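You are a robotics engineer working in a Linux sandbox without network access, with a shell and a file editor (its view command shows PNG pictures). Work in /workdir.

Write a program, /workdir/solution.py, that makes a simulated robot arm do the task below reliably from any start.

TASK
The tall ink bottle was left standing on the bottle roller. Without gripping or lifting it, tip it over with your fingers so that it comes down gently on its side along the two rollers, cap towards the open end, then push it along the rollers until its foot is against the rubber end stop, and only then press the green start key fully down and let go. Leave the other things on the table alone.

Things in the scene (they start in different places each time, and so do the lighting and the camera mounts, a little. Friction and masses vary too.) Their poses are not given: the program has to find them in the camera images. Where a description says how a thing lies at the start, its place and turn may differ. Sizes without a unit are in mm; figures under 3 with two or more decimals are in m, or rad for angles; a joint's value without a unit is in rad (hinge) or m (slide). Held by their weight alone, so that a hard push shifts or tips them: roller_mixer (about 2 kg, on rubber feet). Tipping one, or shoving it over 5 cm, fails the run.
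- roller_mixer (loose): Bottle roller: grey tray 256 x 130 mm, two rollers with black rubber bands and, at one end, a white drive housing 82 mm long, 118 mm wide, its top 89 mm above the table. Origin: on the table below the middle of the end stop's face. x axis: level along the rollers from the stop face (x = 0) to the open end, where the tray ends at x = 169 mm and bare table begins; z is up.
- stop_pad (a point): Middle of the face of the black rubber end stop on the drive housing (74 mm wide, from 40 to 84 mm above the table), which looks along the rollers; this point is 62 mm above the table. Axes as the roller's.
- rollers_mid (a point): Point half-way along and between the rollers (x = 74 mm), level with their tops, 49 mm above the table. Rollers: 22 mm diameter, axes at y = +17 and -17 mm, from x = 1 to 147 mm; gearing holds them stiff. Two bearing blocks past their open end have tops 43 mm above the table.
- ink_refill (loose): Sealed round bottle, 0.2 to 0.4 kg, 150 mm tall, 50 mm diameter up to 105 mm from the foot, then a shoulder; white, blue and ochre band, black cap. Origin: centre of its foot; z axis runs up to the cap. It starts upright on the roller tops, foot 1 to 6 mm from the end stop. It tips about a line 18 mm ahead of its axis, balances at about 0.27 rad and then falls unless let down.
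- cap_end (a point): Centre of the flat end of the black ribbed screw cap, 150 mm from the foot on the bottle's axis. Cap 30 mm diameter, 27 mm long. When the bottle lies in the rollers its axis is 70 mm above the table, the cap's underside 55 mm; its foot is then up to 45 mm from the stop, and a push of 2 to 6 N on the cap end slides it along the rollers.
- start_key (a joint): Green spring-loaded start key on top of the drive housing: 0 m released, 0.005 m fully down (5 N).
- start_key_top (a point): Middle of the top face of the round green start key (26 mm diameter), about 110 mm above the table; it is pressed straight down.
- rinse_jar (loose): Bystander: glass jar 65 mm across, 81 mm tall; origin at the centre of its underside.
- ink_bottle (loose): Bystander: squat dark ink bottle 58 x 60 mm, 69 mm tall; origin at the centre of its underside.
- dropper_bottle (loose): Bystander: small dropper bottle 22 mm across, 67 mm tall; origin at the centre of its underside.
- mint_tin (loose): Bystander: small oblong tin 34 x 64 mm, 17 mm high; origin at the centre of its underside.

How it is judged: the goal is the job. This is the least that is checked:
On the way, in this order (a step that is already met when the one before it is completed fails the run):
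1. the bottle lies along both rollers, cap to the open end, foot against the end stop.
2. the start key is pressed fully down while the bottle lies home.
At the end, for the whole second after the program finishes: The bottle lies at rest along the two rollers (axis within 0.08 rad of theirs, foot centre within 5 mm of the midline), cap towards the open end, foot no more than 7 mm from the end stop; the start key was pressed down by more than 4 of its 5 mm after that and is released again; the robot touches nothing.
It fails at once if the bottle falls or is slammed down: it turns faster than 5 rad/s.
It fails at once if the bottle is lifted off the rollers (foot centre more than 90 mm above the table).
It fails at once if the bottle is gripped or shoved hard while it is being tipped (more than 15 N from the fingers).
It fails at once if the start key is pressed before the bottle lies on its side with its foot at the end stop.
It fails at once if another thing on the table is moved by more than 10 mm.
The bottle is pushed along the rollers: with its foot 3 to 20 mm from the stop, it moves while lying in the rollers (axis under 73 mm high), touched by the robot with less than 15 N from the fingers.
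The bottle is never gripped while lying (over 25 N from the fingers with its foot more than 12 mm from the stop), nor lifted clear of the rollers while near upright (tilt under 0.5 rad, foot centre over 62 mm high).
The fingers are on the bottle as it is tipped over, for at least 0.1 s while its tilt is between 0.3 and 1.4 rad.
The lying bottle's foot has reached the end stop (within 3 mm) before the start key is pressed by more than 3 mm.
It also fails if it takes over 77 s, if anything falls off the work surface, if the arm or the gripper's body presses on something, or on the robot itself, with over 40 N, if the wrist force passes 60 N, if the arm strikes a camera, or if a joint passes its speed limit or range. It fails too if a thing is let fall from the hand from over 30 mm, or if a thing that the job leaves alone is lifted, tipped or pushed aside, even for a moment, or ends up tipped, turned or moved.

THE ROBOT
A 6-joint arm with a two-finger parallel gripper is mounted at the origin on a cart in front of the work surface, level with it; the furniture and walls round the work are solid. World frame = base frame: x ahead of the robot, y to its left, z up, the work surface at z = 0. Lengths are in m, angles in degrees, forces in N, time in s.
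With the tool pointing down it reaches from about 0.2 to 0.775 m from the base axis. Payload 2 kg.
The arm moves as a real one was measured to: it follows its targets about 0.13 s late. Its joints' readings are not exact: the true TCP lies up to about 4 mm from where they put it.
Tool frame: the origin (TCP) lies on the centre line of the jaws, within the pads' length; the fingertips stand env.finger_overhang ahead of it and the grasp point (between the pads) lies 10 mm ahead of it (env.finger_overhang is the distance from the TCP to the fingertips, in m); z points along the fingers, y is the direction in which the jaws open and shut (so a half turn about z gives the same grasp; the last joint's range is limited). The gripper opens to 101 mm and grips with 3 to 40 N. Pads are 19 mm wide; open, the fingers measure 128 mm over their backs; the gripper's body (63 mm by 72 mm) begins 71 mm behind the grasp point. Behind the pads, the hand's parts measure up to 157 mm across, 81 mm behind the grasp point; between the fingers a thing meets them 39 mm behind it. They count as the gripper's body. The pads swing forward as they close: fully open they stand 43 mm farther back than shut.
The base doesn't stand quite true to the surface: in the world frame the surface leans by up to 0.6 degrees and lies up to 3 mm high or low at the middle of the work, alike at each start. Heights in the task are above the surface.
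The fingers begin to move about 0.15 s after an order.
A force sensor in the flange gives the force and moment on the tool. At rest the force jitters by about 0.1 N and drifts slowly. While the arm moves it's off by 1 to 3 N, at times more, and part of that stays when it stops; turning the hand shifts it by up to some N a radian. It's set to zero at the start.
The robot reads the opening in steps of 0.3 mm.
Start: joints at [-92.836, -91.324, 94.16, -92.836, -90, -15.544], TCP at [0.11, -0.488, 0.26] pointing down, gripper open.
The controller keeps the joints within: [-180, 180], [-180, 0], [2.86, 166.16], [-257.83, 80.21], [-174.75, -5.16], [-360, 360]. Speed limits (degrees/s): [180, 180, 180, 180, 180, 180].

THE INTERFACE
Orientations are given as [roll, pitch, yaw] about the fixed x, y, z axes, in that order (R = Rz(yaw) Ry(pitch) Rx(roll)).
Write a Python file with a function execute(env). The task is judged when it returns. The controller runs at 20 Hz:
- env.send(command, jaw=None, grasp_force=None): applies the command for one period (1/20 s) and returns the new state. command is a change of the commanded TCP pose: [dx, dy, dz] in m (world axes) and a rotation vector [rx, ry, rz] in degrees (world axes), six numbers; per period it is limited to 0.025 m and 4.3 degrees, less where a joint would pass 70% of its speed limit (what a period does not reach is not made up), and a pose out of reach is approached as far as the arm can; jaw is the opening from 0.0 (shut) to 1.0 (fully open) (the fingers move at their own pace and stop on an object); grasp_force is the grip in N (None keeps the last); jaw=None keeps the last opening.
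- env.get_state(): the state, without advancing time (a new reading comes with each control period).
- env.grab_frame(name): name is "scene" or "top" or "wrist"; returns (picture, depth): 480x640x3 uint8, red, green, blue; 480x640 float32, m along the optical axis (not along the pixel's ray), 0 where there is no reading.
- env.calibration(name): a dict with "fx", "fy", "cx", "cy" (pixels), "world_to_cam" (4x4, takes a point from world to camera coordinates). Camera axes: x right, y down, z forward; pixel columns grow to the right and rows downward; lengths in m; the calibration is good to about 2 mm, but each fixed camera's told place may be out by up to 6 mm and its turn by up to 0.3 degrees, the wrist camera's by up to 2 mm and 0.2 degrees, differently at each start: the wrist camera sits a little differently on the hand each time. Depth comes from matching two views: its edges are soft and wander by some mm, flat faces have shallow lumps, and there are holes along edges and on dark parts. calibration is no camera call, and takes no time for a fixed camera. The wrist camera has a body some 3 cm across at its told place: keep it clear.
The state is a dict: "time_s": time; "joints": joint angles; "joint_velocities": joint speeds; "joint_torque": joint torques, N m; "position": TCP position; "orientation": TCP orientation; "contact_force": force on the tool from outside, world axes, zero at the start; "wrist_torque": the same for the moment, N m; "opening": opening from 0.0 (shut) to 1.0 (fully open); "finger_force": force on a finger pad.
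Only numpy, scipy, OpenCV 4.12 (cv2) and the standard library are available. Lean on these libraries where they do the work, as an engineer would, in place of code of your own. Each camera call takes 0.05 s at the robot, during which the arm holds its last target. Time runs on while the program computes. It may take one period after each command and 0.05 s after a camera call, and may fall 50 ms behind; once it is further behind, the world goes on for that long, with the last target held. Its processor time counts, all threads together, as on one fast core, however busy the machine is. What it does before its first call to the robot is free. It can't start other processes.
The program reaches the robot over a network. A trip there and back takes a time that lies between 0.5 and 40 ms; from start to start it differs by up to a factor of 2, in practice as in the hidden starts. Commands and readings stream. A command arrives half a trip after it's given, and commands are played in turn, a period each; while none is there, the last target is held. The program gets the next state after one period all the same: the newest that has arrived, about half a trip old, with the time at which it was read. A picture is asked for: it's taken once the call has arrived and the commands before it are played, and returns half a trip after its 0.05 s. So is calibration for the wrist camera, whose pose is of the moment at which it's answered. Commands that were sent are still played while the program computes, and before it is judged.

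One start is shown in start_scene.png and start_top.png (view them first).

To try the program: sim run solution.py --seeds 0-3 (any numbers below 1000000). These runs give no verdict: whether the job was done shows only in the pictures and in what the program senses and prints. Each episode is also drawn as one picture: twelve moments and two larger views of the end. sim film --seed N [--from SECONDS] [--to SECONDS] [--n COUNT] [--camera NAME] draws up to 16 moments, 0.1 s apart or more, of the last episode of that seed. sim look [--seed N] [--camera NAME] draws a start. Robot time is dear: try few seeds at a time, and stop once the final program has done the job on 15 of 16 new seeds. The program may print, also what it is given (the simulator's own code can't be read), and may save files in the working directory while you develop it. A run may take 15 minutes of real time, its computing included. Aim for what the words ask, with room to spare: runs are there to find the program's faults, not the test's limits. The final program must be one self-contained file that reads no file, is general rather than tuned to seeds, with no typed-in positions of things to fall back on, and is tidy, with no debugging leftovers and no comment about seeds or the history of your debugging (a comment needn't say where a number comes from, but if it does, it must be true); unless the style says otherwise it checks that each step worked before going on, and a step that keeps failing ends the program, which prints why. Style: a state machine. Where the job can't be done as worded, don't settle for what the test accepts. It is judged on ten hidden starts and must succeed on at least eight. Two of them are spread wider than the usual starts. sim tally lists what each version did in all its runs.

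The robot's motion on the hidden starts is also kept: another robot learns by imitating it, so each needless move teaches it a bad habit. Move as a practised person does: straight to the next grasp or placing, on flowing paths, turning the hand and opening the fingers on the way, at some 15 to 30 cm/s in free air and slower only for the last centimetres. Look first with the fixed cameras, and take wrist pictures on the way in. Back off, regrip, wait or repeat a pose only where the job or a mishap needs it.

View /workdir/start_scene.png

View /workdir/start_top.png

```bash
cd /workdir; ls -la; sim --help; sim run --help; sim look --help; sim film --help; nproc; python3 -c "import matplotlib; print(1)"
```

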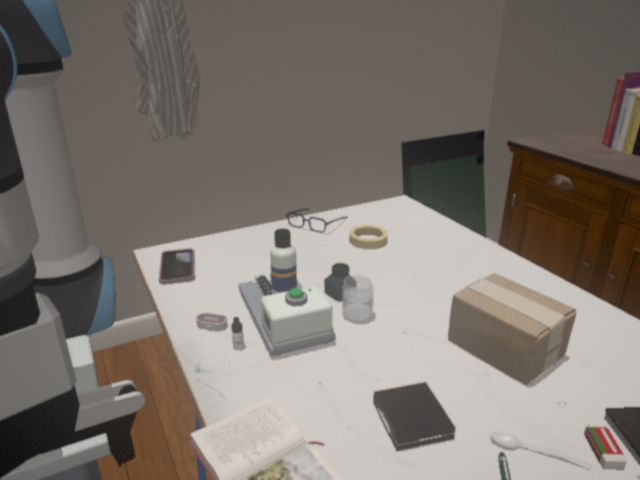

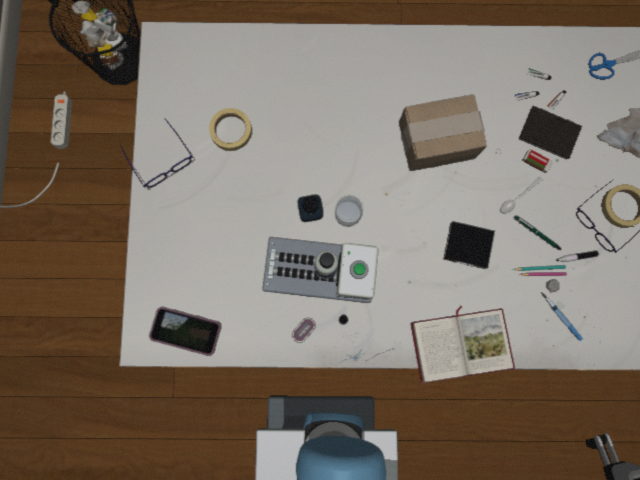

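```text
total 800
drwxr-xr-x  3 agent agent   4096 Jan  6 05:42 .
drwxr-xr-x 23 root  root    4096 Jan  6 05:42 ..
drwxr-xr-x  2 agent agent   4096 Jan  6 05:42 pics
-rw-r--r--  1 agent agent 359615 Jan  1  1970 start_scene.png
-rw-r--r--  1 agent agent 444529 Jan  1  1970 start_top.png
usage: sim [-h] {run,look,film,tally} ...

positional arguments:
  {run,look,film,tally}

options:
  -h, --help            show this help message and exit
usage: sim run [-h] [--seeds SEEDS] [--film] program

positional arguments:
  program

options:
  -h, --help     show this help message and exit
  --seeds SEEDS
  --film
usage: sim look [-h] [--seed SEED] [--camera CAMERA]

options:
  -h, --help       show this help message and exit
  --seed SEED
  --camera CAMERA
usage: sim film [-h] [--seed SEED] [--from START] [--to STOP] [--n N]
                [--camera CAMERA]

options:
  -h, --help       show this help message and exit
  --seed SEED
  --from START
  --to STOP
  --n N
  --camera CAMERA
4
Traceback (most recent call last):
  File "<string>", line 1, in <module>
    import matplotlib; print(1)
    ^^^^^^^^^^^^^^^^^
ModuleNotFoundError: No module named 'matplotlib'
```

```bash
cd /workdir; mkdir -p data; cat > grab.py <<'E'
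import numpy as np, pickle, os, time
def execute(env):
    d={}
    for n in ("scene","top","wrist"):
        d[n]=(env.grab_frame(n),env.calibration(n))
    d['state']=env.get_state()
    print(d['state'],env.finger_overhang,[a for a in dir(env) if not a.startswith('_')])
    for n in ("scene","top","wrist"): print(n,d[n][1])
    pickle.dump(d,open('data/g_%d.pkl'%(int(abs(d['top'][1]['world_to_cam'][0][3])*1e6)),'wb'))
E
time sim run grab.py --seeds 0-1; ls data pics; for s in 2 3 4 5 6 7; do sim look --seed $s --camera top; done
```

```text
seed 0: ran (1.6 s)
  peaks (forces smoothed over 0.04 s; joint_speed as a share of its limit): {'wrist_N': 0.04, 'joint_speed': 0.0}
  printed:
    {'time_s': 0.2833, 'joints': array([-92.83635155, -91.32374297,  94.15988405, -92.83635155,
           -90.00021046, -15.5441158 ]), 'joint_velocities': array([-0.04320157, -0.03405953,  0.05229544,  0.0393558 ,  0.05814475,
            0.0222044 ]), 'joint_torque': array([ 1.95638377e-01, -2.18952695e+01, -2.24995493e+01, -2.38105795e+00,
            3.10807742e-03, -2.71937746e-04]), 'position': array([ 0.10999839, -0.48774341,  0.25999387]), 'orientation': array([ 1.79999741e+02, -1.46362583e-04, -7.72922357e+01]), 'contact_force': array([ 0.07715567, -0.33259553,  0.14463256]), 'wrist_torque': array([-0.00029911, -0.00255926, -0.00363745]), 'finger_force': 0.0, 'opening': 0.9992956349206349} 0.025 ['IKError', 'calibration', 'finger_overhang', 'get_state', 'grab_frame', 'send']
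    scene {'fx': 513.8422391547736, 'fy': 513.8422391547736, 'cx': 317.38277680830697, 'cy': 237.03950542455107, 'world_to_cam': array([[ 0.90282399, -0.42893909, -0.03033306, -0.50023137],
           [-0.21665988, -0.39282088, -0.89372829,  0.25530982],
           [ 0.37143954,  0.8134513 , -0.44758201,  0.8522994 ],
           [ 0.        ,  0.        ,  0.        ,  1.        ]])}
    top {'fx': 608.6999749386895, 'fy': 608.6999749386895, 'cx': 313.15802647073673, 'cy': 230.64727108245705, 'world_to_cam': array([[ 0.00260406, -0.99996066,  0.0084796 ,  0.04971564],
           [-0.98272848, -0.00412804, -0.18500727,  0.61049132],
           [ 0.185035  , -0.00785137, -0.98270057,  1.33829569],
           [ 0.        ,  0.        ,  0.        ,  1.        ]])}
    wrist {'fx': 437.9387911489787, 'fy': 437.9387911489787, 'cx': 318.0620730672606, 'cy': 234.25507437824936, 'world_to_cam': array([[-9.75540175e-01, -2.19819549e-01, -8.55535870e-04,
            -1.45779361e-02],
           [-2.05038220e-01,  9.08524983e-01,  3.64062748e-01,
             3.92293846e-01],
           [-7.92508333e-02,  3.55333254e-01, -9.31374030e-01,
             5.92494936e-01],
           [ 0.00000000e+00,  0.00000000e+00,  0.00000000e+00,
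             1.00000000e+00]])}
seed 1: ran (1.53 s)
  peaks (forces smoothed over 0.04 s; joint_speed as a share of its limit): {'wrist_N': 0.04, 'joint_speed': 0.0}
  printed:
    {'time_s': 0.225, 'joints': array([-92.83635155, -91.32374297,  94.15988405, -92.83635155,
           -90.00021046, -15.5441158 ]), 'joint_velocities': array([-0.05827733, -0.05199361,  0.10224664,  0.07111384, -0.00168481,
            0.01790866]), 'joint_torque': array([ 1.90098412e-01, -2.18970595e+01, -2.24882268e+01, -2.38010787e+00,
            7.48125533e-03, -1.07131022e-03]), 'position': array([ 0.10999839, -0.48774341,  0.25999387]), 'orientation': array([ 1.79999741e+02, -1.46362583e-04, -7.72922357e+01]), 'contact_force': array([-0.1302437 , -0.20341998, -0.27537696]), 'wrist_torque': array([-0.0028973 ,  0.00183368, -0.00128815]), 'finger_force': 0.0, 'opening': 0.9992956349206349} 0.025 ['IKError', 'calibration', 'finger_overhang', 'get_state', 'grab_frame', 'send']
    scene {'fx': 513.8422391547736, 'fy': 513.8422391547736, 'cx': 317.38277680830697, 'cy': 237.03950542455107, 'world_to_cam': array([[ 0.90168427, -0.43238066, -0.00352773, -0.52535571],
           [-0.1972844 , -0.40412853, -0.89317355,  0.25500789],
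           [ 0.38476531,  0.80605651, -0.4496983 ,  0.82510785],
           [ 0.        ,  0.        ,  0.        ,  1.        ]])}
    top {'fx': 608.6999749386895, 'fy': 608.6999749386895, 'cx': 313.15802647073673, 'cy': 230.64727108245705, 'world_to_cam': array([[-0.0190302 , -0.99977148,  0.0097387 ,  0.04484853],
           [-0.98679078,  0.01721403, -0.16108271,  0.57565921],
           [ 0.16087826, -0.0126755 , -0.98689286,  1.34863516],
           [ 0.        ,  0.        ,  0.        ,  1.        ]])}
    wrist {'fx': 437.9387911489787, 'fy': 437.9387911489787, 'cx': 318.0620730672606, 'cy': 234.25507437824936, 'world_to_cam': array([[-9.75540176e-01, -2.19819548e-01, -8.55581392e-04,
            -1.45788730e-02],
           [-2.05038241e-01,  9.08525006e-01,  3.64062678e-01,
             3.92293639e-01],
           [-7.92507762e-02,  3.55333196e-01, -9.31374057e-01,
             5.92495472e-01],
           [ 0.00000000e+00,  0.00000000e+00,  0.00000000e+00,
             1.00000000e+00]])}
2 run
data:
g_44848.pkl
g_49715.pkl

pics:
picture: /workdir/pics/look_1.png
picture: /workdir/pics/look_2.png
picture: /workdir/pics/look_3.png
picture: /workdir/pics/look_4.png
picture: /workdir/pics/look_5.png
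picture: /workdir/pics/look_6.png

real	0m8.086s
user	0m0.029s
sys	0m0.015s
```

```bash
cd /workdir; for s in 8 9 10 11 12 13; do sim look --seed $s --camera top; done; python3 -c "
import cv2,numpy as np,pickle
im=[cv2.imread('pics/look_%d.png'%i) for i in range(1,13)]
print(im[0].shape)
im=[i[100:420,110:530] for i in im]
cv2.imwrite('m.png',np.vstack([np.hstack(im[i:i+4]) for i in (0,4,8)]))
d=pickle.load(open('data/g_49715.pkl','rb'))
r=[]
for n,(a,b) in zip(('scene','top','wrist'),((.6,1.6),(1.25,1.5),(0.0,.4))):
    p,z=d[n][0]
    r.append(np.vstack([p[...,::-1],cv2.applyColorMap((np.clip((z-a)/(b-a),0,1)*255).astype('u1'),cv2.COLORMAP_TURBO)]))
cv2.imwrite('m2.png',np.hstack(r))
"
```

View /workdir/m.png

View /workdir/m2.png

```text
picture: /workdir/pics/look_7.png
picture: /workdir/pics/look_8.png
picture: /workdir/pics/look_9.png
picture: /workdir/pics/look_10.png
picture: /workdir/pics/look_11.png
picture: /workdir/pics/look_12.png
(480, 640, 3)
```

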